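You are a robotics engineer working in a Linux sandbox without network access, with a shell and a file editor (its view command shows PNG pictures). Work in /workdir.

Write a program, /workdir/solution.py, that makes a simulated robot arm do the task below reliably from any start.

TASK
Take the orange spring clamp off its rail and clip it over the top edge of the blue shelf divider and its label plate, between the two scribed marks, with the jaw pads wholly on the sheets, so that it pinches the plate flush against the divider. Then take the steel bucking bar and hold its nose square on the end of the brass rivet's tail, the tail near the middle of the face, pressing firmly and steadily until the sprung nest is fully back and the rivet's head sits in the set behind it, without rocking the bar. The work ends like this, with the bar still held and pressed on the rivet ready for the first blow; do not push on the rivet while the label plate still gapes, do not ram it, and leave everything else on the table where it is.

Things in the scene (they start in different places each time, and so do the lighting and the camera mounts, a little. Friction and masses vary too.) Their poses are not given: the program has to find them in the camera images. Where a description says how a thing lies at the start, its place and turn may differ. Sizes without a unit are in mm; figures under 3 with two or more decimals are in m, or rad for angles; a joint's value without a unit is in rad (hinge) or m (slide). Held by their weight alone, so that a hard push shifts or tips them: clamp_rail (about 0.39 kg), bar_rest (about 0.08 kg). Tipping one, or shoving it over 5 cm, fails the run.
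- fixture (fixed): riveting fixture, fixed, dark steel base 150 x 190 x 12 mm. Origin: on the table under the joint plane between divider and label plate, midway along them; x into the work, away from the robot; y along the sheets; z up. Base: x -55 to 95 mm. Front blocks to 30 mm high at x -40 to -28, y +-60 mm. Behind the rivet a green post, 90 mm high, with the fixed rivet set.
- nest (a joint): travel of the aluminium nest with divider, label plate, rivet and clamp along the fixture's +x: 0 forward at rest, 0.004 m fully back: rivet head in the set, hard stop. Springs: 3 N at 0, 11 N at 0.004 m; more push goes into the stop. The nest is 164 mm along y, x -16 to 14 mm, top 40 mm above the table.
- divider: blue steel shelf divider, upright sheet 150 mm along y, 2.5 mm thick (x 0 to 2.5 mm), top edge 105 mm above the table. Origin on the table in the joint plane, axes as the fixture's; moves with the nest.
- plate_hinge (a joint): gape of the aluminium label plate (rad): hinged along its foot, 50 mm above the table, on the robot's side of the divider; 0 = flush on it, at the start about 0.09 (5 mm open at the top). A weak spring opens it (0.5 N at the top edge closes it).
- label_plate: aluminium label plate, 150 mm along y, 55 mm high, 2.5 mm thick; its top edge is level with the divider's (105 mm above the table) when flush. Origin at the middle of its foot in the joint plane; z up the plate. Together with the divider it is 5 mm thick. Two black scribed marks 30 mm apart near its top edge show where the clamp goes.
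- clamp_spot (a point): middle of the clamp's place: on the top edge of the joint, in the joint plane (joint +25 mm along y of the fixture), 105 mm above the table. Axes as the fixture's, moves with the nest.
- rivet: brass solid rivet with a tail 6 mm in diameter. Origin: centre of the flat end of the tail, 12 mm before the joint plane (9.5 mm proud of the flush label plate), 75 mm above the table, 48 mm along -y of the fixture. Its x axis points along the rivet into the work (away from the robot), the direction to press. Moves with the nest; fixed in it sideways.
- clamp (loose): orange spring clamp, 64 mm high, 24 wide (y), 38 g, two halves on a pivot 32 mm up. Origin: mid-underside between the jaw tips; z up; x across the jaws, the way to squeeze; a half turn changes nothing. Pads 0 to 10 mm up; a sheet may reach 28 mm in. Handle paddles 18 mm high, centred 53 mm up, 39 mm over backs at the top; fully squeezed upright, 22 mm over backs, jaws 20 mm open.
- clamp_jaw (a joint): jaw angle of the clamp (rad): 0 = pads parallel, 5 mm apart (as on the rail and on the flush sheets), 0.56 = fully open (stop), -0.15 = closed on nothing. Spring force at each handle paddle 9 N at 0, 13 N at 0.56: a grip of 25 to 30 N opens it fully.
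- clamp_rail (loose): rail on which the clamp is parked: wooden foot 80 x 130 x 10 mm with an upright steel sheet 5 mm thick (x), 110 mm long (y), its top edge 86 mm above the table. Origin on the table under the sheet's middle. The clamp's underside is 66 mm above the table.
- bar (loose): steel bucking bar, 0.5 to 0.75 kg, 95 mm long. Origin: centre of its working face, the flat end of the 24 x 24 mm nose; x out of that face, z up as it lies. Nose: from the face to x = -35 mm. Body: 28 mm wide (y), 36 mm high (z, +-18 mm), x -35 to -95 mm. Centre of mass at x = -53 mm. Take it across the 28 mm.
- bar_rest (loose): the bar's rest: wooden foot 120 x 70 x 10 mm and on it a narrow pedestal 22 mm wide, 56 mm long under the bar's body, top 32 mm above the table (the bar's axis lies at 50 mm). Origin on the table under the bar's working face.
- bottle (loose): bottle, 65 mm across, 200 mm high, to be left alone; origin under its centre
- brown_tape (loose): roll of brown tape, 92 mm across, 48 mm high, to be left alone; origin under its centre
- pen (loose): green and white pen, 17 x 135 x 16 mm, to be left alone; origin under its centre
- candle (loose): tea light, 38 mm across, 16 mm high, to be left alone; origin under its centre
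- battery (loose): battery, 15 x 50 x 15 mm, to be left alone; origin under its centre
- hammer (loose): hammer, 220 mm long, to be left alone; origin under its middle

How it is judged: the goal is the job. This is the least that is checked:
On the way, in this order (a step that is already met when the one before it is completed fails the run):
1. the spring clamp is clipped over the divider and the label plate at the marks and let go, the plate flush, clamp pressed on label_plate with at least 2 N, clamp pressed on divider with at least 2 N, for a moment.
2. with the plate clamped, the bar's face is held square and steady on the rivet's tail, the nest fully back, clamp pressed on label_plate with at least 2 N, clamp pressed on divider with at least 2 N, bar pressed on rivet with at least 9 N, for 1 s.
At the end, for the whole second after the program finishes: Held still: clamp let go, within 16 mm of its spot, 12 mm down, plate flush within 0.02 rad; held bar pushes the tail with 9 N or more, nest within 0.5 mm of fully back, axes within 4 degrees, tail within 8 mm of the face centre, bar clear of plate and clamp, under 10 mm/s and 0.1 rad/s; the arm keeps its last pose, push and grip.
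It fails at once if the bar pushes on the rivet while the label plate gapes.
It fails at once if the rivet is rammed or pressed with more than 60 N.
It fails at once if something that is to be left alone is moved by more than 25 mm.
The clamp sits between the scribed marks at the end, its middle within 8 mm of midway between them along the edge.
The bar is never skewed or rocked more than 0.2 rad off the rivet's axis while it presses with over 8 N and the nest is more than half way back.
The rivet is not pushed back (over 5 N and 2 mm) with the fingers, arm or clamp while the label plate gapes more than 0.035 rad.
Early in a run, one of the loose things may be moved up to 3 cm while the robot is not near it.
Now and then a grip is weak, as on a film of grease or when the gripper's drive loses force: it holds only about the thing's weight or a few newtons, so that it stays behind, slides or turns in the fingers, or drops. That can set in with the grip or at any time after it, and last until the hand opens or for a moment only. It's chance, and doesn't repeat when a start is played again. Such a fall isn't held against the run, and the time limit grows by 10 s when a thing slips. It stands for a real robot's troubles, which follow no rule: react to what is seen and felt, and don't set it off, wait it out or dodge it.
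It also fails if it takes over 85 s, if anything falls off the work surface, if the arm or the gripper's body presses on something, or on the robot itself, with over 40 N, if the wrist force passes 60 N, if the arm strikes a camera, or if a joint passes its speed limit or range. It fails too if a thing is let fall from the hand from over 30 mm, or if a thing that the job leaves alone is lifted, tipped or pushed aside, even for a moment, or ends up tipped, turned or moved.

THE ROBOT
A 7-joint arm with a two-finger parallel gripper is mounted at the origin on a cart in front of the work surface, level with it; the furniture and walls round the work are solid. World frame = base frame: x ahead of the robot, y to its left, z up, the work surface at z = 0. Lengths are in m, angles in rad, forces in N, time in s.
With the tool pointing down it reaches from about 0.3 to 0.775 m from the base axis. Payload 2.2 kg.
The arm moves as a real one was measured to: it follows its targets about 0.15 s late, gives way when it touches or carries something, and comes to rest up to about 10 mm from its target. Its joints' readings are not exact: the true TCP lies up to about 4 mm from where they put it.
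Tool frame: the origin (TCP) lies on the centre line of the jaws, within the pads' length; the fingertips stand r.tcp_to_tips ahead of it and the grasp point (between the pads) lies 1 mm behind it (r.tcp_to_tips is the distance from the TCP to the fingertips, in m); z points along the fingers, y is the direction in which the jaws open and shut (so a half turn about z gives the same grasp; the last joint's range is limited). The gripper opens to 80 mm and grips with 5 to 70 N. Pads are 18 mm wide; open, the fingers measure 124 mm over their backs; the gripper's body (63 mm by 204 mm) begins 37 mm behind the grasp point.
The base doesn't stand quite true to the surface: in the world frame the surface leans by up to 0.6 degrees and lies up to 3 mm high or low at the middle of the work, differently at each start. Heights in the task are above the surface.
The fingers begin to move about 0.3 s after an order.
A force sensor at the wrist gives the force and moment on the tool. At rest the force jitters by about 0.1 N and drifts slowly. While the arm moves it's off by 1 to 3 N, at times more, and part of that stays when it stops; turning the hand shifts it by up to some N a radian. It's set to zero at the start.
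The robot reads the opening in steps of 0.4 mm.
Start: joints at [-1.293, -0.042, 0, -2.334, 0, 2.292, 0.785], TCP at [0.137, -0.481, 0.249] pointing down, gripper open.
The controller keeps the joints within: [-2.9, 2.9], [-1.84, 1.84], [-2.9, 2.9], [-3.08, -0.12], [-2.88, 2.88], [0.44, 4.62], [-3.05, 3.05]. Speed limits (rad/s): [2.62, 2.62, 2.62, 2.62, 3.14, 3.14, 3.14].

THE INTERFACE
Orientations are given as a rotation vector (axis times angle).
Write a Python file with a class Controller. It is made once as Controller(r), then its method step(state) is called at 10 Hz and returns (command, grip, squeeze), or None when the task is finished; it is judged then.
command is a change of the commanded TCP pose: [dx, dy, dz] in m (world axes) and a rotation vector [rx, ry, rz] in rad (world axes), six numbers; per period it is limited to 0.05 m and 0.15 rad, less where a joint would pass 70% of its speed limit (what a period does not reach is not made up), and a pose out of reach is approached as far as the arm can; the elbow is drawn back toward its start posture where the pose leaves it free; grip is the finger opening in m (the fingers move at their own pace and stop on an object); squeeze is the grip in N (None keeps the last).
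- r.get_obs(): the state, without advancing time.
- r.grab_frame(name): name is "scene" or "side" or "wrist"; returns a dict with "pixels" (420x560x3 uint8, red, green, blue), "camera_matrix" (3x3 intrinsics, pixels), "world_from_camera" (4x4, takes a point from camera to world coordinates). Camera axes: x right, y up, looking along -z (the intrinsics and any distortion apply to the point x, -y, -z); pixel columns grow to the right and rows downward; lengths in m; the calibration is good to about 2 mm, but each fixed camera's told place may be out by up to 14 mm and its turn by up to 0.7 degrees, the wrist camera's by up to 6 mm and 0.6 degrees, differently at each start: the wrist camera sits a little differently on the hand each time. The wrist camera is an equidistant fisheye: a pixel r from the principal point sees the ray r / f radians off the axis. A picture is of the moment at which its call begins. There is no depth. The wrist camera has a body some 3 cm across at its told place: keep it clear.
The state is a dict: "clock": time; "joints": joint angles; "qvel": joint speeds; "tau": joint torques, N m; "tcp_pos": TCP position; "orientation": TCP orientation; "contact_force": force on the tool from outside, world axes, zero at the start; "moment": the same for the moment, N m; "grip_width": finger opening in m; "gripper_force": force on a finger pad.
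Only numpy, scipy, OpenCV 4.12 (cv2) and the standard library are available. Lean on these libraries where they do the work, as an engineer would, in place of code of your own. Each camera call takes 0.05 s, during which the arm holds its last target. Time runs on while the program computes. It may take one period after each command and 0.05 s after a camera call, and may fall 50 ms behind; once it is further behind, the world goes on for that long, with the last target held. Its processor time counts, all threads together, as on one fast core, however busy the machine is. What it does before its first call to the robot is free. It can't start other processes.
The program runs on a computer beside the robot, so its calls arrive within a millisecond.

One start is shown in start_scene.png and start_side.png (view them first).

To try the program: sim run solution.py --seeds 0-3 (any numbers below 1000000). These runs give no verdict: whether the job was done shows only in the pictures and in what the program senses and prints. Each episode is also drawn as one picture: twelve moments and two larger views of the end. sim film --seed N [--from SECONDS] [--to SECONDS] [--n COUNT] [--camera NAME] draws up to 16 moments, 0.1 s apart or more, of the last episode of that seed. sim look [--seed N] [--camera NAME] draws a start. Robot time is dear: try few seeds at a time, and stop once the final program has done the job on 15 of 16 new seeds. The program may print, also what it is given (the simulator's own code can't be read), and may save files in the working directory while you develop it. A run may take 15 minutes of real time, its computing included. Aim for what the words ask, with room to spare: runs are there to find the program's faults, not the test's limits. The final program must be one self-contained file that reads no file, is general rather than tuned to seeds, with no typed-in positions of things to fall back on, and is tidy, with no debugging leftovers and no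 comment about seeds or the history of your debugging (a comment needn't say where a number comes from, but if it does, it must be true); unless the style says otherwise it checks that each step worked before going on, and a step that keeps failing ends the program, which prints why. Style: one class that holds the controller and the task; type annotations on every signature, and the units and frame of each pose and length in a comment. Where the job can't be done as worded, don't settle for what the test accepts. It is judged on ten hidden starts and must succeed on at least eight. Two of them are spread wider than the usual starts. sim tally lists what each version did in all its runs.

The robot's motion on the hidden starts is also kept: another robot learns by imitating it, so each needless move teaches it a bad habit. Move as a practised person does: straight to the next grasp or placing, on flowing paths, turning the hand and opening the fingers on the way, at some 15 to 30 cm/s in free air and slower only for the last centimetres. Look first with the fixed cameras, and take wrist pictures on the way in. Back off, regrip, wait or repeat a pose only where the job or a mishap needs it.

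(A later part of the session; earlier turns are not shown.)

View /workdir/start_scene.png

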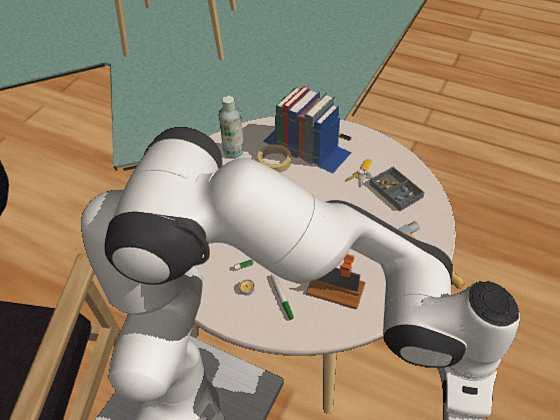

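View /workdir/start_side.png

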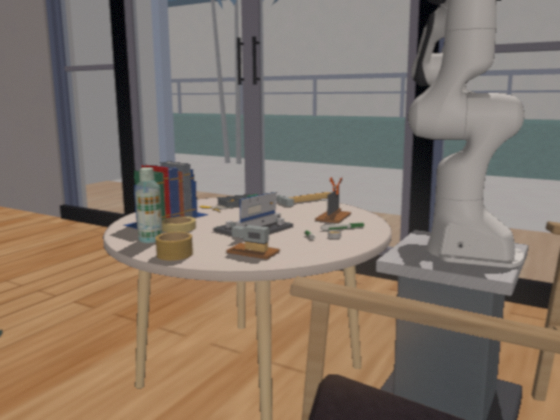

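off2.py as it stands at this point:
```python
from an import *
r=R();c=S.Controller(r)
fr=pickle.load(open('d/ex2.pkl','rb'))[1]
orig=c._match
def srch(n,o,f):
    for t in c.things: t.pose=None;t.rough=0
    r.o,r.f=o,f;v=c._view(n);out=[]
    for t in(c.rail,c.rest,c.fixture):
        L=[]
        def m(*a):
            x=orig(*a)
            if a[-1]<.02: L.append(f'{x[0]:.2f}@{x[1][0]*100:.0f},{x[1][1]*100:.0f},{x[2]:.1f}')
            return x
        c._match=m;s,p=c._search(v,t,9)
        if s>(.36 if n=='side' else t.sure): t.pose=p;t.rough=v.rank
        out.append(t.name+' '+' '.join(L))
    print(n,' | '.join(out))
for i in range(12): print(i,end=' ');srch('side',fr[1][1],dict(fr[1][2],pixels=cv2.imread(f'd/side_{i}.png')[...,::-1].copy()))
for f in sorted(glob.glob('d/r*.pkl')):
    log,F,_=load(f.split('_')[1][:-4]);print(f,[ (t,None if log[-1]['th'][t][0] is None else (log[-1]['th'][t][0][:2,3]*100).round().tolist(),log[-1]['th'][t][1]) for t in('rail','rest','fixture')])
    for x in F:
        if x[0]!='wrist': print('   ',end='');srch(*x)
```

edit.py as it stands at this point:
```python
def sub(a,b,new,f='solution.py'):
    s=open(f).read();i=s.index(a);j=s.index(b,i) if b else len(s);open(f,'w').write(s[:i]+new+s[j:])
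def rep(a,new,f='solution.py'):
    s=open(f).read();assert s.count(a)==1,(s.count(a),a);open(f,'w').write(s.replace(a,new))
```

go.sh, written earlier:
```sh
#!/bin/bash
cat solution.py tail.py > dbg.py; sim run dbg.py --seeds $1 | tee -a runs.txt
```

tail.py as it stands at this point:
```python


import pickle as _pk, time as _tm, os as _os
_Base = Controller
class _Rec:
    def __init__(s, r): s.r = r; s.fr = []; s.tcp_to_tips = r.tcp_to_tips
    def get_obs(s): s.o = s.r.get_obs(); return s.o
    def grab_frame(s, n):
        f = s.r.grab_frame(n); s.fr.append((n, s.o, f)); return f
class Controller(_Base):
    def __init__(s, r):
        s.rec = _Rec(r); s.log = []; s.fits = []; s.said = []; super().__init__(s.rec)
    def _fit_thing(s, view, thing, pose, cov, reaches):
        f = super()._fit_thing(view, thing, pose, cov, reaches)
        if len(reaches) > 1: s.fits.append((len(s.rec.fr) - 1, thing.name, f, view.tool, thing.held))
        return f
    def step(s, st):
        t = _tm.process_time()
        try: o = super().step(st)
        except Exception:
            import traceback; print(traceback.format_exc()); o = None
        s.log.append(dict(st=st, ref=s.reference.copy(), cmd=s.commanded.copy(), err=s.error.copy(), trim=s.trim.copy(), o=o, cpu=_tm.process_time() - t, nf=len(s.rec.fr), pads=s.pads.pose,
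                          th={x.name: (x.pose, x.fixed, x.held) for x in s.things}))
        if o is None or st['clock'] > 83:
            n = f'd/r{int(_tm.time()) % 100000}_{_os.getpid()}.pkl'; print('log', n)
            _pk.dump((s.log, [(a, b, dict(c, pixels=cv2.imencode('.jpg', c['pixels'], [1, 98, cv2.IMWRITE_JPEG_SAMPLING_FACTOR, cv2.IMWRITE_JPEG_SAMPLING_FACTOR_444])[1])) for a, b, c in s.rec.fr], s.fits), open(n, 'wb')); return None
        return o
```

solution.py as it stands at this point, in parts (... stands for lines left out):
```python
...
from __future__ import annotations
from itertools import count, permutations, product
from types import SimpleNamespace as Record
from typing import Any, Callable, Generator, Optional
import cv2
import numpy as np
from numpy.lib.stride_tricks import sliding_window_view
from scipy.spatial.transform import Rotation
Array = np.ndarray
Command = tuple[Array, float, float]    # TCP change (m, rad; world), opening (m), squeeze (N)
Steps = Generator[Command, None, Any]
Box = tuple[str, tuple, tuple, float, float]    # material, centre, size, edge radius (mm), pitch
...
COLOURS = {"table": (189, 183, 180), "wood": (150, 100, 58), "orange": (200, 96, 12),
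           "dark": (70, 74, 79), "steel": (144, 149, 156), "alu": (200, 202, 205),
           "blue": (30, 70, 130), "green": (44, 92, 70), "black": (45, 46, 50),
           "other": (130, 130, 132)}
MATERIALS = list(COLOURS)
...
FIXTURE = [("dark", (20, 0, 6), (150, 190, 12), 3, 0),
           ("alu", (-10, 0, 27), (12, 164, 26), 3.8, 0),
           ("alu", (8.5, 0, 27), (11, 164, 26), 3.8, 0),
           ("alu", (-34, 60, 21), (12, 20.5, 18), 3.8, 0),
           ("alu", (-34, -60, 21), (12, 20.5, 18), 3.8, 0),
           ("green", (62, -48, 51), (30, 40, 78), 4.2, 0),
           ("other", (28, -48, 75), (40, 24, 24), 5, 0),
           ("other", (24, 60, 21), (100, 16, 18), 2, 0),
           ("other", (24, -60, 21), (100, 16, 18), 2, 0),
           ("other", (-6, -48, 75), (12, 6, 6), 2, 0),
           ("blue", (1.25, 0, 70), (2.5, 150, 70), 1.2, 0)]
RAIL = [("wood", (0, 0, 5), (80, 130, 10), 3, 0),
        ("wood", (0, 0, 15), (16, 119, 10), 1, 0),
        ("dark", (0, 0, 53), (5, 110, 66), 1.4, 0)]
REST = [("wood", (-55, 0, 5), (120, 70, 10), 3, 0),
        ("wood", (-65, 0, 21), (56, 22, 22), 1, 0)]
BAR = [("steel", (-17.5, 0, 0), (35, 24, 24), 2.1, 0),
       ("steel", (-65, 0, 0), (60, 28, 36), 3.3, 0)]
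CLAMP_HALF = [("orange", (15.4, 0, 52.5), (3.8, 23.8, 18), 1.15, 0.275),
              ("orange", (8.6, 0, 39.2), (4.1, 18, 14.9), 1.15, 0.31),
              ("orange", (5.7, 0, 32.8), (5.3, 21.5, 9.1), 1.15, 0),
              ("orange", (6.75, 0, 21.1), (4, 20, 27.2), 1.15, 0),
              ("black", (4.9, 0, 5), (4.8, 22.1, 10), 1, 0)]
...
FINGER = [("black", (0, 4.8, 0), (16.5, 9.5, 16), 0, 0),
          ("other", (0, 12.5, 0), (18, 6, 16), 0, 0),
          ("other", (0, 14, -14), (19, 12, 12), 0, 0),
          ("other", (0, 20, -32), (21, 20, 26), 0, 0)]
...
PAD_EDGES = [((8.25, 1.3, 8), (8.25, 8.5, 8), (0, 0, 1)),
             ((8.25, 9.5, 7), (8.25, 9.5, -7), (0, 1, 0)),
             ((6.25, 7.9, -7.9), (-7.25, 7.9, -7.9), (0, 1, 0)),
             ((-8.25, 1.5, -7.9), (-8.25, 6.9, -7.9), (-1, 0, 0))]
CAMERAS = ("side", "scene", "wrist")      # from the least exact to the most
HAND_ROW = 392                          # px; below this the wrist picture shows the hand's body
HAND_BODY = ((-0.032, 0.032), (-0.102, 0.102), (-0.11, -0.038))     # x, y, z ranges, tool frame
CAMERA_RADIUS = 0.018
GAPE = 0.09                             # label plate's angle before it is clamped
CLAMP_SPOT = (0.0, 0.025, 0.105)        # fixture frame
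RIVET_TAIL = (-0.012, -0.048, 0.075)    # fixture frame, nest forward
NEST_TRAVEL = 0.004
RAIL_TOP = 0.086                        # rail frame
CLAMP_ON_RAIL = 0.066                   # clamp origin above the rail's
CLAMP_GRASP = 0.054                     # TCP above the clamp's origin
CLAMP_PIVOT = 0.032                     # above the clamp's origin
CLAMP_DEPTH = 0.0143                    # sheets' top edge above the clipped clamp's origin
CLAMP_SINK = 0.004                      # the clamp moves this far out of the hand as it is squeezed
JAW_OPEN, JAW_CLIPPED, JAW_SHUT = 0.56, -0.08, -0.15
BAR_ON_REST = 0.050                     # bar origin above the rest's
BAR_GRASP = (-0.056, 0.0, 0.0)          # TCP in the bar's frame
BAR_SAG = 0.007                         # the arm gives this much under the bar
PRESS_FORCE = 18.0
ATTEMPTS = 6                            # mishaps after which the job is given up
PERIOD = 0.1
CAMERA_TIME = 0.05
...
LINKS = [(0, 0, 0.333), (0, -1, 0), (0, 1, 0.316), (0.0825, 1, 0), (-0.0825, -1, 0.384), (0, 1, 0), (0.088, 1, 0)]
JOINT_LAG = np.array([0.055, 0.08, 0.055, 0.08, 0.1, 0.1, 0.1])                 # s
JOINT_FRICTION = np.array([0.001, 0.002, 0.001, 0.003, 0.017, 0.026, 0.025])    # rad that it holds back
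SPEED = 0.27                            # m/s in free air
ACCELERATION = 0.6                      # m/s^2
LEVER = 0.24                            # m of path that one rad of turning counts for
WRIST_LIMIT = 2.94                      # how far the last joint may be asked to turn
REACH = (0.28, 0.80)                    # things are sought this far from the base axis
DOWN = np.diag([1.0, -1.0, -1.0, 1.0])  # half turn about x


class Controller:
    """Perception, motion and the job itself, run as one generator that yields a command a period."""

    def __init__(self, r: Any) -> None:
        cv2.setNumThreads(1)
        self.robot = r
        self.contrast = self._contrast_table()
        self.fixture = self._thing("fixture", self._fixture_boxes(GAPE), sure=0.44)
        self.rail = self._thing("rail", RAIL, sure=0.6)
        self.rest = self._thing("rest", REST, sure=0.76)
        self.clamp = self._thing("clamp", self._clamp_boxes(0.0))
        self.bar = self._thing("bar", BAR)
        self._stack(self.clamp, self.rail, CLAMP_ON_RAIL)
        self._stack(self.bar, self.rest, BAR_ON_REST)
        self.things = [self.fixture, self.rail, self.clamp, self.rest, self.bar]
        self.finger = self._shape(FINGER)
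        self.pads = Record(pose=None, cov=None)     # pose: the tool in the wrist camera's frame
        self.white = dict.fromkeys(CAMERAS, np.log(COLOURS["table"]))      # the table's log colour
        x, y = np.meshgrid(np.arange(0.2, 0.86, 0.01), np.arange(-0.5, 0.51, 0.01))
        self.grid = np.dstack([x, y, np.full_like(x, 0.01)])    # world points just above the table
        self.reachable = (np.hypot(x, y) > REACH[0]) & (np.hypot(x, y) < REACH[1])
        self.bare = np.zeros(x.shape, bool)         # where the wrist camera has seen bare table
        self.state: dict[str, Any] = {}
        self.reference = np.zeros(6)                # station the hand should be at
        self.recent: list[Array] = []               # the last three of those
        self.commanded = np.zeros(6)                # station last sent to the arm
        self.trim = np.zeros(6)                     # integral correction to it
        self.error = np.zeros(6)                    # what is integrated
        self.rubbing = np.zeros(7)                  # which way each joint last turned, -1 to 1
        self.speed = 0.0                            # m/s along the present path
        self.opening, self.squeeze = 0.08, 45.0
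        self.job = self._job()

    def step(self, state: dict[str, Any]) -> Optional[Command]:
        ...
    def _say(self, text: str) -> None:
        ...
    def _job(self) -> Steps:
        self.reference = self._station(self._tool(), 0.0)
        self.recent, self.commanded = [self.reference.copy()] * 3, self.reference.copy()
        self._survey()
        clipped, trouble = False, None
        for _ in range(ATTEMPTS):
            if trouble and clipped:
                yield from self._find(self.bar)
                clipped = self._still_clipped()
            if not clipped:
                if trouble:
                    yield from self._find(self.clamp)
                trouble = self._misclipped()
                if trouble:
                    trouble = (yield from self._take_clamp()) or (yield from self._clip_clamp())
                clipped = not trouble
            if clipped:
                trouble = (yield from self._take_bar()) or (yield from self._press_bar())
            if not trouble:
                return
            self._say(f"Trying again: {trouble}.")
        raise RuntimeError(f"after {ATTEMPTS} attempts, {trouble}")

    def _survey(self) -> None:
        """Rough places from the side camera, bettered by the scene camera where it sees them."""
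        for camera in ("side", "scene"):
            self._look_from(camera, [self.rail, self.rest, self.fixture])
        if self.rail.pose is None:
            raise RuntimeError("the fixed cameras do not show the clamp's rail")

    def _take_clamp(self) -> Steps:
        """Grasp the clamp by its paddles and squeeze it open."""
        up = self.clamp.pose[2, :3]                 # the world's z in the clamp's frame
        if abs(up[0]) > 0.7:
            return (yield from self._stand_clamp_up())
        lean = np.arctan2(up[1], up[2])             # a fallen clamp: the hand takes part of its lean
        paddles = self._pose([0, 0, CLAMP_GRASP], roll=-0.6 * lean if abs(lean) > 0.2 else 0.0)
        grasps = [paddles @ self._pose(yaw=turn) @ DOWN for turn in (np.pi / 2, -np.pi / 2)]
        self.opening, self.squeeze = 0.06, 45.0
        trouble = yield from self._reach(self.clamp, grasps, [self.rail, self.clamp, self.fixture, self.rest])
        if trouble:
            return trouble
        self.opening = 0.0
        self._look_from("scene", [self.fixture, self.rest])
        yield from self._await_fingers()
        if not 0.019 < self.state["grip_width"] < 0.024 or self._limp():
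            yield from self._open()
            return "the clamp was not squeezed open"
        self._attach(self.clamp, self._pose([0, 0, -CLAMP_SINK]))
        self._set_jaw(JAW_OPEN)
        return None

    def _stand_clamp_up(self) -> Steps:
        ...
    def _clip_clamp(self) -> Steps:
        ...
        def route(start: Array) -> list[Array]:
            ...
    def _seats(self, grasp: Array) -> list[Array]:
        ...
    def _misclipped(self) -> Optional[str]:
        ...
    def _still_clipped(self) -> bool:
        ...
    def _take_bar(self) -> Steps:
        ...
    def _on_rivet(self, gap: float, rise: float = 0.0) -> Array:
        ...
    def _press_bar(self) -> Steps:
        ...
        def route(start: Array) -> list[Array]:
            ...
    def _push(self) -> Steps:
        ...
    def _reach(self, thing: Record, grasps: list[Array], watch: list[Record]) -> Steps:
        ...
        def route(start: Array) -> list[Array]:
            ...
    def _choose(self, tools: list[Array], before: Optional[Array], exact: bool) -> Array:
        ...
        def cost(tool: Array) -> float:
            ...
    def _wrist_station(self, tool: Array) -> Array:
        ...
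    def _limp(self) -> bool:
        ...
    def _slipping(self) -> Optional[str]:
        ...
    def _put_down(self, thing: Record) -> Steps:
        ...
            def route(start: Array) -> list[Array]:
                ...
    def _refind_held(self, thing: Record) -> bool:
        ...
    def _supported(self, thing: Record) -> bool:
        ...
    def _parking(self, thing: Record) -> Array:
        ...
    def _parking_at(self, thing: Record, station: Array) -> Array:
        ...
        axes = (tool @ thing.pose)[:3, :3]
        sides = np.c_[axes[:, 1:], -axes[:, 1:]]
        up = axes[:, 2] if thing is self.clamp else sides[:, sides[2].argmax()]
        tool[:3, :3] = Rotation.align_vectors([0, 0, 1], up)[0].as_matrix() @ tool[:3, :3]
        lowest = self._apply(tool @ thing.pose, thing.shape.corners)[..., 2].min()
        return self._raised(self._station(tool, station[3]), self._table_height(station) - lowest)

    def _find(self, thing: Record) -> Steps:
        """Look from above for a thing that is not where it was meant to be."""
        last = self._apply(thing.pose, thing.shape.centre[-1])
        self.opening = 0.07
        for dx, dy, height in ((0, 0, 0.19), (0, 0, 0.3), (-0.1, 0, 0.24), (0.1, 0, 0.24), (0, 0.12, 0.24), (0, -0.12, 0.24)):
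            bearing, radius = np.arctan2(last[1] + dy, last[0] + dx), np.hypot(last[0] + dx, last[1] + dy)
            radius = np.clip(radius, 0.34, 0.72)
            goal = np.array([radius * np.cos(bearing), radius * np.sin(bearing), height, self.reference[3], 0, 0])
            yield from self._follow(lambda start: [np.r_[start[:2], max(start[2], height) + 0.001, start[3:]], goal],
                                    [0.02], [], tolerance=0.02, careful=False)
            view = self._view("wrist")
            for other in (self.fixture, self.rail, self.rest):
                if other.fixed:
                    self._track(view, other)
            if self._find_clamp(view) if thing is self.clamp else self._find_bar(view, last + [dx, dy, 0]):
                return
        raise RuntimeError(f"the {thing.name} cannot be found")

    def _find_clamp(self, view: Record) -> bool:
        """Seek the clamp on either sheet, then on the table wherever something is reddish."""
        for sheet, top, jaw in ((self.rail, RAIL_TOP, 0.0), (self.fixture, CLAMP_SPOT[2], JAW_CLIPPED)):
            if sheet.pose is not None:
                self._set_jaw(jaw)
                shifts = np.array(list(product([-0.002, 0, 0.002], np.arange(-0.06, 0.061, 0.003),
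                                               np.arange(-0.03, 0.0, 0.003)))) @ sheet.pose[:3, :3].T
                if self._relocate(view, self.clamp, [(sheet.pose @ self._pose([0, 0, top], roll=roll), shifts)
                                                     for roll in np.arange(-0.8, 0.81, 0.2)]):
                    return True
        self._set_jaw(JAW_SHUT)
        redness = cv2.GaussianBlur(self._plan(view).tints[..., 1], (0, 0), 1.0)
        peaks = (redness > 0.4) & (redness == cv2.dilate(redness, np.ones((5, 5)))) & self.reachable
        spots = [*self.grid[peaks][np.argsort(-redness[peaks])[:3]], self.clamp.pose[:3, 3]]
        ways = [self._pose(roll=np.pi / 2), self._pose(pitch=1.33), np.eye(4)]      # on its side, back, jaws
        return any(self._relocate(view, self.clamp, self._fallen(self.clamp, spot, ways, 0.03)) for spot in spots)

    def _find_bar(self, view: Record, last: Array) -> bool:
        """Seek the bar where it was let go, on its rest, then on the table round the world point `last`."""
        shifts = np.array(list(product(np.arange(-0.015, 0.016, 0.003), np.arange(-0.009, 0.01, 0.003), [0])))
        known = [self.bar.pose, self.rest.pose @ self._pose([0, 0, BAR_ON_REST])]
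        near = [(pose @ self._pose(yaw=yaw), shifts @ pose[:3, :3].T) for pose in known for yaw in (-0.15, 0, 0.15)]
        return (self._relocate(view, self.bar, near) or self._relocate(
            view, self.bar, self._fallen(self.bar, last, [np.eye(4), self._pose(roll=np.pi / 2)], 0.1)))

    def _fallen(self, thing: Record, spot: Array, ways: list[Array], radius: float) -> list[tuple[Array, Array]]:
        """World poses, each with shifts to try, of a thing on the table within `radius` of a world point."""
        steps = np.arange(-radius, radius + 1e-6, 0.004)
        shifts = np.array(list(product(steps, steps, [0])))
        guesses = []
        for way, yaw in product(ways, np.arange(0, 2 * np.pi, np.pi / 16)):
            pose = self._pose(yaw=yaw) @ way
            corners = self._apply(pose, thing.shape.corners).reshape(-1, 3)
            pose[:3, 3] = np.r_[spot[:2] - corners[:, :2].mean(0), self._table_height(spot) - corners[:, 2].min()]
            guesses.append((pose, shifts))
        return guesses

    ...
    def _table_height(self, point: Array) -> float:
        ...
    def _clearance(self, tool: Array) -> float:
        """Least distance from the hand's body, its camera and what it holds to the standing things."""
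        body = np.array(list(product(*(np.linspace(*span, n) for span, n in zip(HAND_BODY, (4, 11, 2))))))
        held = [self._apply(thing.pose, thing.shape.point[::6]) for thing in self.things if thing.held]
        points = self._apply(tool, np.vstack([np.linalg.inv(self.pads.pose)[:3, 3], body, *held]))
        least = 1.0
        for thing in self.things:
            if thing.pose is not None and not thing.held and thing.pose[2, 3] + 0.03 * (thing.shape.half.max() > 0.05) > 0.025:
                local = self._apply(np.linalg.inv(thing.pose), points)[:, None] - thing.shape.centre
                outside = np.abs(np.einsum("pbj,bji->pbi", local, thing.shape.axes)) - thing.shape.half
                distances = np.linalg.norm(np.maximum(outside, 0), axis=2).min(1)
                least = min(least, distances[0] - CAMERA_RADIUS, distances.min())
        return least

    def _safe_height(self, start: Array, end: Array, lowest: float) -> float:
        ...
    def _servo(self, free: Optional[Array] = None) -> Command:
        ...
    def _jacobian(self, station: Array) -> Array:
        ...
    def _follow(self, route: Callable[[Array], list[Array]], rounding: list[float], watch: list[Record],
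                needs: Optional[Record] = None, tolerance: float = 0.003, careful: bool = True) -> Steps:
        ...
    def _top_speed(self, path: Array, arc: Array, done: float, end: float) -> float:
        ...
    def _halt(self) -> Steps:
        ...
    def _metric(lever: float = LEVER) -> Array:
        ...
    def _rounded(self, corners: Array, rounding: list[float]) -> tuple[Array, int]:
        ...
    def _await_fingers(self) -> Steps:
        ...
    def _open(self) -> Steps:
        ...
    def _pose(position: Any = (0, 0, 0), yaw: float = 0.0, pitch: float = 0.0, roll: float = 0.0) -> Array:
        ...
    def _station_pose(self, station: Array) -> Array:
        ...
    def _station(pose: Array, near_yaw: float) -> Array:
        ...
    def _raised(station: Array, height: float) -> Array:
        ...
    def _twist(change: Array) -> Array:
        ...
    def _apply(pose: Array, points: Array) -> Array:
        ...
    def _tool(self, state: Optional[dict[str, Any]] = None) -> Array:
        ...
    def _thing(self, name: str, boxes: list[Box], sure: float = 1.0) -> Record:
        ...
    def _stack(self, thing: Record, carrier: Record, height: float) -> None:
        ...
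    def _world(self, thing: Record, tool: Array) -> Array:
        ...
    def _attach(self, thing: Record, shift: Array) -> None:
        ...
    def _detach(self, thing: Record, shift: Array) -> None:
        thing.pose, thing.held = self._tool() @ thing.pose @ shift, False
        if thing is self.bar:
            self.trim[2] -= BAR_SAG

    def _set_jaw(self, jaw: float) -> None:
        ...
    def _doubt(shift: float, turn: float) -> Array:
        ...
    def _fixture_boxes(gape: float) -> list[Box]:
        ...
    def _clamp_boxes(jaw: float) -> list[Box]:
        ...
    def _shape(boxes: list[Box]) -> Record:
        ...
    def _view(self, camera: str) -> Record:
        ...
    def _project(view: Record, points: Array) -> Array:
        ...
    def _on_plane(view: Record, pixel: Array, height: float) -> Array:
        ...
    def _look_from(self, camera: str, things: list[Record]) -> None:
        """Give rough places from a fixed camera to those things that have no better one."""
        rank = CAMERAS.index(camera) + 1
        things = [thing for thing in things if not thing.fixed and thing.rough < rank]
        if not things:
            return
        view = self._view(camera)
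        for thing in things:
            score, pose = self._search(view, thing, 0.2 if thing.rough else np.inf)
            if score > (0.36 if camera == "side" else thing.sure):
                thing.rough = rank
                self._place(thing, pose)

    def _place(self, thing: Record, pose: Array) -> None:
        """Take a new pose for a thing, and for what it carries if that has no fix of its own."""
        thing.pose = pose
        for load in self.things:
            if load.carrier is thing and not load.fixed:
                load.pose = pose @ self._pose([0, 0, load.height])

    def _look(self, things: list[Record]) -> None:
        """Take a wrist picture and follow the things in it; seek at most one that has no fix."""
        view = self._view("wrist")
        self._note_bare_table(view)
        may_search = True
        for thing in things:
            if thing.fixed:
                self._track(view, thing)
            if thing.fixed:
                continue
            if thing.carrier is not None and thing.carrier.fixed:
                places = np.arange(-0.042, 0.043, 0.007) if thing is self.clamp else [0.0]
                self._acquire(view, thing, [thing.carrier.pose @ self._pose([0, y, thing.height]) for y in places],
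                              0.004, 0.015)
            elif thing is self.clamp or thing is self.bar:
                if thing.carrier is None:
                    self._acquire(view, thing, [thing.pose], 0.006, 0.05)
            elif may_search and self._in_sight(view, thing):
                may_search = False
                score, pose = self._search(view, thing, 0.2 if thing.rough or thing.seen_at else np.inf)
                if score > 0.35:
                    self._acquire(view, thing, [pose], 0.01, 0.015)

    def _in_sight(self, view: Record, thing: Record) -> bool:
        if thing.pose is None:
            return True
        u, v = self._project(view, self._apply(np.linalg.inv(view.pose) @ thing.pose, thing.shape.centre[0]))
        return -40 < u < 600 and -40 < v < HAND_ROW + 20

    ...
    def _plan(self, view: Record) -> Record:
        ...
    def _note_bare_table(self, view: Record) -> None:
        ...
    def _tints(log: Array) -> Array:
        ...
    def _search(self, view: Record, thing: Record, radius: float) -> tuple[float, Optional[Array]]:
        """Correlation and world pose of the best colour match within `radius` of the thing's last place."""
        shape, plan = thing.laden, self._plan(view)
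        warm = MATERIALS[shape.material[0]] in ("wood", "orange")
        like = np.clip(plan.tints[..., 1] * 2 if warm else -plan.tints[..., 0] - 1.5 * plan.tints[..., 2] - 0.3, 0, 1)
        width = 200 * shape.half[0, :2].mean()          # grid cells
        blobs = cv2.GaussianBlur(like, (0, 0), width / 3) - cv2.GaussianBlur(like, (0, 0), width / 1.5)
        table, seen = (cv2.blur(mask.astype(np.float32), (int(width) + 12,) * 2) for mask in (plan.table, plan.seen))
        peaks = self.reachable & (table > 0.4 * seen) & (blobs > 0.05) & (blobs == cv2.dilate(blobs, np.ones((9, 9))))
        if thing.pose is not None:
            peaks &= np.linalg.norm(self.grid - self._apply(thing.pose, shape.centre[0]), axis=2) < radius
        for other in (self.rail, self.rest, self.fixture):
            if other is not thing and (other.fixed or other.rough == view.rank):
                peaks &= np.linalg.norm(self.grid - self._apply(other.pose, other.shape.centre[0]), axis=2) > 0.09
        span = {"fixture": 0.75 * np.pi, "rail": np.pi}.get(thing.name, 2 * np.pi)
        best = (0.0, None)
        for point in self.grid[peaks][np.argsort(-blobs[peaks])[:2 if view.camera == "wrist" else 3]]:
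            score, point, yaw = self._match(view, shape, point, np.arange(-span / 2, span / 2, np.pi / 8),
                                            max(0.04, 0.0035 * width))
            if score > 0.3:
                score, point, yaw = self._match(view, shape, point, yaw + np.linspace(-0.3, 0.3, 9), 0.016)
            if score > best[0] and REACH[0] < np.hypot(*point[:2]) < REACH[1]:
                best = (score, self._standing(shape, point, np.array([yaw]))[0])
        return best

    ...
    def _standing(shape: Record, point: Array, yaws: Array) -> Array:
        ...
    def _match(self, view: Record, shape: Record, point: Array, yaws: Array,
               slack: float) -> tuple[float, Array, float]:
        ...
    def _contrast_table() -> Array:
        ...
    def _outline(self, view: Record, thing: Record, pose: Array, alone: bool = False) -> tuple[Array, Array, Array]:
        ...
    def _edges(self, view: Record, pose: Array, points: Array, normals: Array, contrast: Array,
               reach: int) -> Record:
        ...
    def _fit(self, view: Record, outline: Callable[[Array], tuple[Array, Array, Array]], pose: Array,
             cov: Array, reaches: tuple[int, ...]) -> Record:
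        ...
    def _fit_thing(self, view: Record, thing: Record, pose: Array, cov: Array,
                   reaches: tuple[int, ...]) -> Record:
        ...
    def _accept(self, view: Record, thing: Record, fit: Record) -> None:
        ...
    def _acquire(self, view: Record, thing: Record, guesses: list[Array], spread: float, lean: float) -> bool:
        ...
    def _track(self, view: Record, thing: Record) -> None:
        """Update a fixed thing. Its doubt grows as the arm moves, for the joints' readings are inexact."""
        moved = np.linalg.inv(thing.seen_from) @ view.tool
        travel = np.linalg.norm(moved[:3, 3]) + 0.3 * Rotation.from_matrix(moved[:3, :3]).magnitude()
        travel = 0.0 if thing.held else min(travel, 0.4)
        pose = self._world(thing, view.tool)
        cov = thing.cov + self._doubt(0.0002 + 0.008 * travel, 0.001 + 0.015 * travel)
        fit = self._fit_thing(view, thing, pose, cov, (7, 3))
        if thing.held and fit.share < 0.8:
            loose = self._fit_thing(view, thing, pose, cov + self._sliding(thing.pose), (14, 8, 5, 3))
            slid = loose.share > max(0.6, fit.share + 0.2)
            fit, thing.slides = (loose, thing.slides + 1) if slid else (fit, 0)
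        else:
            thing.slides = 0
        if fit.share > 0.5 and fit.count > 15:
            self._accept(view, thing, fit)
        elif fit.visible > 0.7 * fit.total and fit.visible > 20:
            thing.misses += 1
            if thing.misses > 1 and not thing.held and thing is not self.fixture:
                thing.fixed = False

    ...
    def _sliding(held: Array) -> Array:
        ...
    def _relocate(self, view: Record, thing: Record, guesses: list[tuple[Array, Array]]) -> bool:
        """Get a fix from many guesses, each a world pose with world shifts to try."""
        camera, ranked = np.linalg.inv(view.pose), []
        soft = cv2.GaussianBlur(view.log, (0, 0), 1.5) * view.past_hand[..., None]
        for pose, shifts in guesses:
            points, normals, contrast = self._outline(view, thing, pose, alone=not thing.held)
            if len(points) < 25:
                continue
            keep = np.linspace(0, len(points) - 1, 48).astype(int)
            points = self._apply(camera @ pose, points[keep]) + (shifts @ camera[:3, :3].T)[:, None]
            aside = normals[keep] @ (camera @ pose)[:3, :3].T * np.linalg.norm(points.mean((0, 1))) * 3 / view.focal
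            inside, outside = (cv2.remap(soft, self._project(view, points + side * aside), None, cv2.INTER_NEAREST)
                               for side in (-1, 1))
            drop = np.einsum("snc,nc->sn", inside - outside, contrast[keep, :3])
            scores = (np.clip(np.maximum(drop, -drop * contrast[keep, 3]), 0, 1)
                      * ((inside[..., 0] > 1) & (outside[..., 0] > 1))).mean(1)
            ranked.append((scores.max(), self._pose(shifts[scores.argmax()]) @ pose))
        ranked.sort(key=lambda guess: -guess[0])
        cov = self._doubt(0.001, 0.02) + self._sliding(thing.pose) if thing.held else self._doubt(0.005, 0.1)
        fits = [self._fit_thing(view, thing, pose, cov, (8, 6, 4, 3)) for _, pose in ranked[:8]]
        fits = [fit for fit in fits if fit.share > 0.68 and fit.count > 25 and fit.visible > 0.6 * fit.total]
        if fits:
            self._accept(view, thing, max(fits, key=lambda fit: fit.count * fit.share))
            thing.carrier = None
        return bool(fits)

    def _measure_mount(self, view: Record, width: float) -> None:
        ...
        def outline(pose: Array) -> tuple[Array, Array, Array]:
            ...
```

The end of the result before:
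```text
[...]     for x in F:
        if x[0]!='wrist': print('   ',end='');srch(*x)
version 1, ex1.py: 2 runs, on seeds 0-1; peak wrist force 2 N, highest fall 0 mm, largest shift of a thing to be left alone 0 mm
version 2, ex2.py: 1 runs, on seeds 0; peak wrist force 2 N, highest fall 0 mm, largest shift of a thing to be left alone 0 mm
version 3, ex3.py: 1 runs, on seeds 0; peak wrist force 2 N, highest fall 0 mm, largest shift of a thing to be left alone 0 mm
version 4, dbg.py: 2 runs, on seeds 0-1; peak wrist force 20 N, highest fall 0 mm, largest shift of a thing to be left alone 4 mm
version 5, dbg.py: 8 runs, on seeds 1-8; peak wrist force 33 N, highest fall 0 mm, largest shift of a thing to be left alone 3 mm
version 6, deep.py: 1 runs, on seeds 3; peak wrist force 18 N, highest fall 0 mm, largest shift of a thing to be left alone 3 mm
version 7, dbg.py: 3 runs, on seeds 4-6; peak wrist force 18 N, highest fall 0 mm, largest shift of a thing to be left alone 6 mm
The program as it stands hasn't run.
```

```bash
cd /workdir && export OMP_NUM_THREADS=1; cat off.py; python off2.py; python -c "
import cv2,numpy as np
cv2.imwrite('m.png',np.hstack([cv2.imread('start_scene.png'),cv2.imread('start_side.png')]))"; ls
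```

View /workdir/m.png

```text
from lib import *
import solution as S,time,sys
class R:
    def get_obs(s): return s.o
    def grab_frame(s,n): return s.f
def desc(p): return 'None' if p is None else str(np.r_[p[:3,3]*1e3,Ro.from_matrix(p[:3,:3]).as_euler('ZYX')].round(3))
if __name__=='__main__':
  r=R();c=S.Controller(r)
  fr=pickle.load(open('d/ex2.pkl','rb'))[1]
  def srch(n,o,f):
    r.o,r.f=o,f;v=c._view(n)
    for t in(c.rail,c.rest,c.fixture):
        t0=time.time();x=c._search(v,t,9);print('  ',t.name,round(time.time()-t0,3),[(round(float(a),2),(b[:2,3]*1e3).round().tolist(),round(float(np.arctan2(b[1,0],b[0,0])),2)) for a,b in x])
  for i in range(12):
    print('side',i);srch('side',fr[1][1],dict(fr[1][2],pixels=cv2.imread(f'd/side_{i}.png')[...,::-1].copy()))
  for f in sorted(glob.glob('d/ex1*')):
    for x in pickle.load(open(f,'rb'))[1]:
      if x[0]=='scene': print('scene');srch(*x)
  for i in(5,6,7,16,18,27,29): print('wrist',i);srch(*fr[i])
0 side rail 0.50@38,-6,0.4 0.40@43,33,-1.0 0.36@57,-28,0.5 | rest 0.80@41,34,-0.4 0.67@55,-27,0.5 0.59@20,45,0.7 | fixture 0.44@54,12,-0.1
1 side rail 0.42@51,21,-1.0 0.70@56,-15,0.1 0.41@61,-43,0.1 | rest 0.81@50,24,0.0 0.71@59,-39,0.4 0.40@64,36,-0.7 | fixture 0.39@14,-23,0.1 0.57@63,6,0.3
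2 side rail 0.62@42,-6,0.3 0.38@45,28,-0.9 0.31@18,42,-0.8 | rest 0.80@45,29,-0.4 0.62@22,50,0.7 0.55@53,-36,-0.9 | fixture 0.37@60,5,-0.1 0.37@61,5,-0.2
3 side rail 0.71@48,-24,-0.9 0.48@36,23,-1.3 0.44@44,50,-1.0 | rest 0.79@36,25,-0.3 0.67@39,51,0.2 0.53@62,-37,-1.1 | fixture 0.50@60,2,0.1
4 side rail 0.57@43,-4,-0.5 0.34@38,20,-1.2 0.36@20,46,-0.9 | rest 0.65@36,21,-0.3 0.60@20,47,0.6 0.37@62,35,-0.8 | fixture 
5 side rail 0.41@40,-12,0.5 0.71@54,22,0.1 0.39@60,-41,-0.5 | rest 0.64@39,-11,-0.3 0.69@59,-39,0.9 0.34@59,34,-0.9 | fixture 
6 side rail 0.42@44,-30,-1.1 0.74@44,32,0.0 0.42@61,-41,0.3 | rest 0.79@43,-28,-0.3 0.71@60,-39,0.8 0.54@72,-5,-1.0 | fixture 
7 side rail 0.58@42,-17,0.0 0.43@46,35,-1.0 0.33@57,-28,0.4 | rest 0.79@45,36,-0.2 0.65@56,-27,-1.3 0.60@21,46,0.7 | fixture 0.38@57,-1,-0.1 0.40@56,2,0.0
8 side rail 0.41@42,-26,-1.2 0.72@49,18,-0.2 0.43@62,-42,0.4 | rest 0.79@42,-24,-0.3 0.73@61,-40,-1.3 0.65@32,50,0.5 | fixture 
9 side rail 0.41@45,-15,0.6 0.71@50,23,-0.1 0.33@23,44,-1.1 | rest 0.75@46,-15,-0.7 0.54@51,-41,-1.0 0.62@23,47,0.5 | fixture 
10 side rail 0.57@41,-5,0.2 0.33@37,25,0.9 | rest 0.78@37,25,-0.3 0.54@20,45,0.6 0.52@66,31,-0.9 | fixture 0.36@62,-7,-0.1 0.36@62,-7,-0.1
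11 side rail 0.38@44,-14,0.5 0.73@46,18,-1.0 0.41@26,48,-0.9 | rest 0.76@44,-14,-0.5 0.61@20,45,0.6 0.50@73,-26,-0.9 | fixture 
d/r16607_1545.pkl [('rail', [55.0, -15.0], True), ('rest', [55.0, 22.0], False), ('fixture', None, False)]
   side rail 0.42@50,21,-1.2 0.70@54,-14,0.1 0.40@59,-42,0.0 | rest 0.79@50,23,-0.1 0.71@58,-40,-1.6 0.40@63,35,-0.8 | fixture 0.38@13,-25,0.1 0.57@60,7,0.2
   scene rail  | rest 0.59@22,-16,-1.1 | fixture 
   scene rail 0.41@59,51,0.6 0.57@56,-15,0.0 0.32@63,-34,-0.5 | rest 0.77@56,-14,-1.6 0.65@58,51,-1.1 0.59@22,-16,-1.1 | fixture 
d/r16661_1546.pkl [('rail', [42.0, -15.0], True), ('rest', [50.0, 28.0], True), ('fixture', [55.0, 7.0], True)]
   side rail 0.50@38,-6,0.4 0.40@43,33,-1.0 0.36@57,-28,0.5 | rest 0.80@41,34,-0.4 0.67@55,-27,0.5 0.59@20,45,0.7 | fixture 0.44@54,12,-0.1
   scene rail 0.63@41,-14,0.5 | rest 0.56@29,-38,-1.3 | fixture 
   scene rail 0.56@41,-14,0.5 0.33@46,28,0.7 | rest 0.77@41,-14,-1.1 0.44@46,30,-0.4 | fixture 
   scene rail 0.60@41,-14,0.5 | rest 0.76@41,-15,-1.1 0.42@44,31,-0.3 | fixture 0.46@57,7,-0.2
d/r18219_1798.pkl [('rail', [55.0, -15.0], True), ('rest', [55.0, 22.0], False), ('fixture', [55.0, 4.0], False)]
   side rail 0.42@50,21,-1.2 0.70@54,-14,0.1 0.40@59,-42,0.0 | rest 0.79@50,23,-0.1 0.71@58,-40,-1.6 0.40@63,35,-0.8 | fixture 0.38@13,-25,0.1 0.57@60,7,0.2
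   scene rail  | rest 0.59@22,-16,-1.1 | fixture 0.43@61,8,0.1
   scene rail 0.41@58,52,0.6 0.60@56,-15,0.0 | rest 0.66@58,52,-1.1 0.59@22,-16,-1.1 0.40@49,22,0.2 | fixture 
d/r18229_1796.pkl [('rail', [48.0, -16.0], True), ('rest', [45.0, 13.0], False), ('fixture', [47.0, -2.0], False)]
   side rail 0.62@48,-10,-0.6 0.36@39,15,-1.2 | rest 0.66@40,15,-0.3 0.36@64,34,-0.7 0.52@73,-57,-1.2 | fixture 0.37@54,9,-0.2
   scene rail 0.36@21,-44,-1.3 0.41@48,-16,-0.5 | rest 0.58@49,-19,-0.4 0.52@24,-21,-1.0 | fixture 
   scene rail 0.60@48,-15,-0.2 0.41@41,13,-1.5 | rest 0.53@54,55,-0.7 0.76@40,13,0.0 | fixture 
d/r18260_1827.pkl [('rail', [57.0, 21.0], False), ('rest', [46.0, -7.0], False), ('fixture', None, False)]
   side rail 0.39@41,-11,0.6 0.36@61,-35,0.4 0.71@56,22,-0.1 | rest 0.59@40,-8,0.4 0.69@59,-38,1.1 0.33@63,32,-0.9 | fixture 
   scene rail 0.41@42,-11,1.4 | rest 0.75@42,-11,-0.1 0.53@22,-19,-1.0 | fixture 
d/r18266_1836.pkl [('rail', [46.0, 31.0], True), ('rest', [52.0, -30.0], False), ('fixture', None, False)]
   side rail 0.44@47,-34,-1.2 0.79@49,29,0.0 0.43@65,-43,-0.9 | rest 0.81@47,-32,0.4 0.74@64,-42,-1.4 0.65@44,52,0.5 | fixture 0.31@14,-30,0.0
   scene rail 0.38@22,-14,0.3 | rest 0.46@48,-27,0.3 | fixture 0.43@66,-6,-0.1
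d/r18279_1795.pkl [('rail', [50.0, -26.0], False), ('rest', [42.0, 25.0], True), ('fixture', [58.0, 6.0], True)]
   side rail 0.77@54,-33,-0.6 0.50@39,21,-1.2 0.34@40,49,-0.9 | rest 0.81@38,23,0.0 0.68@39,51,0.5 0.56@68,-44,-1.1 | fixture 0.38@12,-20,0.0 0.53@64,-1,0.1
   scene rail 0.41@51,-23,-0.5 | rest 0.52@52,-22,-2.1 | fixture 
   scene rail 0.73@50,-25,-0.5 | rest 0.49@63,-34,1.0 | fixture 
d/r18335_1852.pkl [('rail', [50.0, 18.0], True), ('rest', [51.0, -30.0], False), ('fixture', None, False)]
   side rail 0.42@46,-30,-1.2 0.77@52,15,-0.2 0.43@65,-46,0.4 | rest 0.81@45,-28,-0.3 0.73@64,-44,-1.3 0.65@40,50,0.5 | fixture 
   scene rail 0.36@22,-15,0.5 | rest 0.60@22,-16,-1.1 0.74@47,-22,-0.1 | fixture 
d/r18338_1793.pkl [('rail', [49.0, -14.0], False), ('rest', [57.0, 22.0], True), ('fixture', [65.0, 0.0], True)]
   side rail 0.66@49,-10,0.2 0.38@52,25,-1.0 | rest 0.81@51,26,-0.4 0.55@60,-39,-0.9 0.36@65,32,-0.9 | fixture 0.39@68,2,-0.2 0.39@68,2,-0.2
   scene rail 0.53@48,-12,0.2 | rest 0.66@49,-13,1.8 0.53@29,-37,-1.3 | fixture 
   scene rail 0.62@49,-13,0.1 0.37@51,24,0.6 | rest 0.58@50,28,1.0 | fixture 
d/r18378_1844.pkl [('rail', [49.0, -29.0], False), ('rest', [52.0, 32.0], True), ('fixture', [58.0, -3.0], True)]
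   side rail 0.67@50,-28,0.1 0.42@48,32,1.0 0.35@64,-38,0.4 | rest 0.80@48,32,-0.2 0.69@63,-37,-1.3 0.47@71,29,-0.8 | fixture 0.43@61,-4,0.1 0.43@62,-4,0.1
   scene rail  | rest 0.55@30,-38,-1.3 | fixture 
   scene rail 0.64@48,-28,-0.2 | rest 0.53@60,-36,1.0 | fixture 
   scene rail 0.58@48,-28,-0.1 0.34@75,2,0.3 | rest 0.76@48,-28,1.4 0.37@67,7,0.1 | fixture 0.42@58,-2,-0.2
d/r19087_2043.pkl [('rail', [50.0, -26.0], True), ('rest', [42.0, 25.0], True), ('fixture', [58.0, 6.0], True)]
   side rail 0.77@54,-33,-0.6 0.50@39,21,-1.2 0.34@40,49,-0.9 | rest 0.81@38,23,0.0 0.68@39,51,0.5 0.56@68,-44,-1.1 | fixture 0.38@12,-20,0.0 0.53@64,-1,0.1
   scene rail 0.41@51,-23,-0.5 | rest 0.52@52,-22,-2.1 | fixture 
   scene rail 0.73@50,-25,-0.5 | rest 0.49@63,-34,1.0 | fixture 
d/r19264_2067.pkl [('rail', [49.0, -16.0], True), ('rest', [46.0, 12.0], True), ('fixture', [55.0, 5.0], True)]
   side rail 0.62@48,-10,-0.6 0.36@39,15,-1.2 | rest 0.66@40,15,-0.3 0.36@64,34,-0.7 0.52@73,-57,-1.2 | fixture 0.37@54,9,-0.2
   scene rail 0.37@21,-44,-1.3 0.41@48,-16,-0.5 | rest 0.59@49,-19,-0.4 0.52@24,-21,-1.0 | fixture 
   scene rail 0.61@48,-14,-0.2 0.41@40,13,-1.5 | rest 0.46@53,54,-0.3 0.77@40,13,0.0 0.53@63,-33,1.0 | fixture 
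d/r19284_2070.pkl [('rail', [46.0, 31.0], True), ('rest', [51.0, -27.0], True), ('fixture', [63.0, -8.0], True)]
   side rail 0.44@47,-34,-1.2 0.79@49,29,0.0 0.43@65,-43,-0.9 | rest 0.81@47,-32,0.4 0.74@64,-42,-1.4 0.65@44,52,0.5 | fixture 0.31@14,-30,0.0
   scene rail 0.39@22,-14,0.3 | rest 0.46@48,-27,0.3 | fixture 0.44@66,-6,-0.1
   scene rail 0.49@47,34,0.1 0.34@61,40,0.9 0.43@48,-27,-1.3 | rest 0.53@50,30,-0.1 | fixture 0.54@66,-6,-0.1
an.py
arm.py
arm2.py
ba.json
ba.py
ba1.json
bench.py
col.py
d
dbg.py
deep.py
dyn.npy
dyn.py
edit.py
ex1.py
ex2.py
ex3.py
go.sh
lib.py
m.png
m0.png
m1.png
mont.py
off.py
off2.py
pics
runs.txt
solution.py
start_scene.png
start_side.png
tail.py
tune.py
v.py
v1.py
vis.py
```

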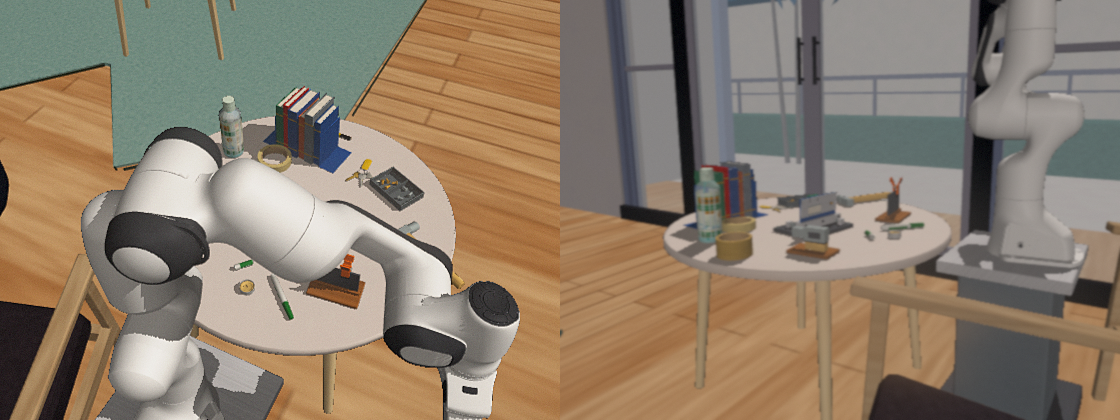

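```bash
cd /workdir && cp solution.py v2.py && cat > e1.py <<'EOF'
from edit import *
rep('CLAMP_DEPTH = 0.0143 ','CLAMP_DEPTH = 0.0135 ')
rep('REST, sure=0.76','REST, sure=0.72')
rep('''REACH = (0.28, 0.80)                    # things are sought this far from the base axis
''','''REACH = (0.28, 0.80)                    # things are sought this far from the base axis
EASY_REACH = 0.63                       # a likeness of the rail or the rest counts for less beyond this
''')
rep('''        self._survey()
''','''        for camera in ("side", "scene"):
            self._look_from(camera, [self.rail, self.rest, self.fixture])
        if self.rail.pose is None:
            yield from self._look_around(self.rail)
''')
sub('    def _survey(self)','    def _take_clamp','')
sub('    def _find(self, thing','    def _find_clamp','''    def _hover(self, point: Array, height: float, yaw: float, watch: list[Record]) -> Steps:
        """Bring the hand, pointing down, to `height` over a world point or as near it as it reaches."""
        radius = np.hypot(*point[:2])
        goal = np.r_[point[:2] * np.clip(radius, 0.34, 0.72) / radius, height, yaw, 0, 0]
        yield from self._follow(lambda start: [np.r_[start[:2], max(start[2], height) + 0.001, start[3:]], goal],
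                                [0.04], watch, tolerance=0.02, careful=False)

    def _look_around(self, thing: Record) -> Steps:
        """Swing the wrist camera over the table until it finds the fixture, the rail or the rest."""
        side = np.sign(self.reference[1])
        for bearing in side * np.array([0.5, 0.0, -0.5]):
            point = 0.45 * np.array([np.cos(bearing), np.sin(bearing)])
            thing.pose = None
            yield from self._hover(point, 0.27, bearing, [thing])
            self._look_from("scene", [thing])
            if thing.pose is not None:
                return
        raise RuntimeError(f"the {thing.name} cannot be found")

    def _find(self, thing: Record) -> Steps:
        """Look from above for the clamp or the bar when it is not where it was meant to be."""
        self.opening = 0.07
        for stand in (thing.carrier, self.fixture if thing.home is not None else None):
            if stand is not None and not stand.seen_at:
                stand.rough = 0
                yield from self._look_around(stand)
        last = self._apply(thing.pose, thing.shape.centre[-1])
        places = [(0, 0, 0.19), (0, 0, 0.28), (-0.1, 0, 0.22), (0.1, 0, 0.22), (0, 0.12, 0.22), (0, -0.12, 0.22)]
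        for dx, dy, height in places if thing.carrier is None else places[:2]:
            point = last + [dx, dy, 0]
            yield from self._hover(point, height, self.reference[3], [])
            view = self._look([self.fixture, self.rail, self.rest])
            if self._find_clamp(view) if thing is self.clamp else self._find_bar(view, point):
                return
        raise RuntimeError(f"the {thing.name} cannot be found")

''')
sub('    def _find_bar(self','    def _fallen','''    def _find_bar(self, view: Record, last: Array) -> bool:
        """Seek the bar where it was let go, on its rest, then fallen round the world point `last`."""
        shifts = np.array(list(product(np.arange(-0.015, 0.016, 0.003), np.arange(-0.009, 0.01, 0.003), [0])))
        known = [self.bar.pose, self.rest.pose @ self._pose([0, 0, BAR_ON_REST])]
        near = [(pose @ self._pose(yaw=yaw), shifts @ pose[:3, :3].T) for pose in known for yaw in (-0.15, 0, 0.15)]
        if self._relocate(view, self.bar, near):
            return True
        ways = [self._pose(pitch=pitch, roll=roll) for pitch in (0, -0.3, 0.3) for roll in (0, np.pi / 2)]
        return self.bar.carrier is None and self._relocate(view, self.bar, self._fallen(self.bar, last, ways, 0.07))

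''')
rep(''' and thing.pose[2, 3] + 0.03 * (thing.shape.half.max() > 0.05) > 0.025:''',':')
rep('self._search(view, thing, 0.2 if thing.rough else np.inf)','self._search(view, thing, np.inf)')
sub('    def _look(self, things','    def _in_sight','''    def _look(self, things: list[Record]) -> Record:
        """Take a wrist picture and follow the things in it; search it for at most one that has no fix."""
        view = self._view("wrist")
        self._note_bare_table(view)
        may_search = True
        for thing in things:
            if thing.fixed:
                self._track(view, thing)
            if thing.fixed:
                continue
            if thing.carrier is not None and thing.carrier.fixed:
                places = np.arange(-0.042, 0.043, 0.007) if thing is self.clamp else [0.0]
                self._acquire(view, thing, [thing.carrier.pose @ self._pose([0, y, thing.height]) for y in places],
                              0.004, 0.015)
            elif thing is self.clamp or thing is self.bar:
                if thing.carrier is None:
                    self._acquire(view, thing, [thing.pose], 0.006, 0.05)
            elif may_search and self._in_sight(view, thing):
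                may_search = False
                placed = (thing.rough or thing.seen_at) and thing.misses % 3 < 2    # else: anywhere
                score, pose = self._search(view, thing, 0.2 if placed else np.inf)
                if not (score > 0.35 and self._acquire(view, thing, [pose], 0.01, 0.015)):
                    thing.misses += 1
        return view

''')
rep('(other.fixed or other.rough == view.rank):','(other.seen_at or other.rough == view.rank) and other.pose is not None:')
rep('''            if score > best[0] and REACH[0] < np.hypot(*point[:2]) < REACH[1]:
''','''            distance = np.hypot(*point[:2])
            score -= 2 * warm * max(0.0, distance - EASY_REACH)
            if score > best[0] and REACH[0] < distance < REACH[1]:
''')
rep('''        if fit.share > 0.5 and fit.count > 15:
            self._accept(view, thing, fit)
        elif fit.visible > 0.7 * fit.total and fit.visible > 20:
''','''        if fit.count > 15 and (fit.count > 0.5 * fit.visible if thing.held else fit.share > 0.5):
            self._accept(view, thing, fit)
        elif fit.visible > 20 and (thing.held or fit.visible > 0.7 * fit.total):
''')
rep('''            ranked.append((scores''','''            if thing is self.bar:
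                scores *= np.median(np.abs(self._tints(inside - self.white["wrist"])[..., 1]), axis=1) < 0.3
            ranked.append((scores''')
rep('for _, pose in ranked[:8]]','for score, pose in ranked[:8] if score > 0.3]')
rep('if fit.share > 0.68 and fit.count > 25','if fit.share > 0.7 and fit.count > 25')
rep("""            n = f'd/r{""","""            s.rec.grab_frame('side'); s.rec.grab_frame('scene'); s.rec.grab_frame('wrist')
            n = f'd/r{""",'tail.py')
EOF
python e1.py && ./go.sh 5,9-11
```

```text
seed 5: ran (23.76 s, 0.11 s of it while the program computed)
  peaks (forces smoothed over 0.04 s; joint_speed as a share of its limit): {'wrist_N': 17.95, 'joint_speed': 0.29}
  printed:
     12.1 s  The clamp is on, -0.0 mm along the edge and 13.8 mm down from its spot.
     22.2 s  The bar is on the rivet: 18 N, 4.8 mm back, 1.8 mm off centre, 1.8 degrees off square.
    log d/r19832_2279.pkl
seed 9: ran (24.8 s)
  peaks (forces smoothed over 0.04 s; joint_speed as a share of its limit): {'wrist_N': 18.37, 'joint_speed': 0.29}
  printed:
     12.5 s  The clamp is on, -0.5 mm along the edge and 14.4 mm down from its spot.
     23.4 s  The bar is on the rivet: 18 N, 4.0 mm back, 1.1 mm off centre, 0.9 degrees off square.
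    log d/r19952_2275.pkl
seed 10: ran (23.12 s, 0.12 s of it while the program computed)
  peaks (forces smoothed over 0.04 s; joint_speed as a share of its limit): {'wrist_N': 18.43, 'joint_speed': 0.39}
  printed:
      9.7 s  The clamp is on, +0.1 mm along the edge and 13.7 mm down from its spot.
     21.6 s  The bar is on the rivet: 18 N, 4.4 mm back, 1.4 mm off centre, 1.0 degrees off square.
    log d/r19816_2277.pkl
seed 11: ran (23.85 s)
  peaks (forces smoothed over 0.04 s; joint_speed as a share of its limit): {'wrist_N': 18.6, 'joint_speed': 0.32}
  printed:
     11.2 s  The clamp is on, -0.8 mm along the edge and 13.5 mm down from its spot.
     22.4 s  The bar is on the rivet: 18 N, 6.8 mm back, 2.0 mm off centre, 0.9 degrees off square.
    log d/r19899_2283.pkl
seed 5 drawn, picture: /workdir/pics/film_22_5.png
seed 9 drawn, picture: /workdir/pics/film_22_9.png
seed 10 drawn, picture: /workdir/pics/film_22_10.png
seed 11 drawn, picture: /workdir/pics/film_22_11.png
4 run
```

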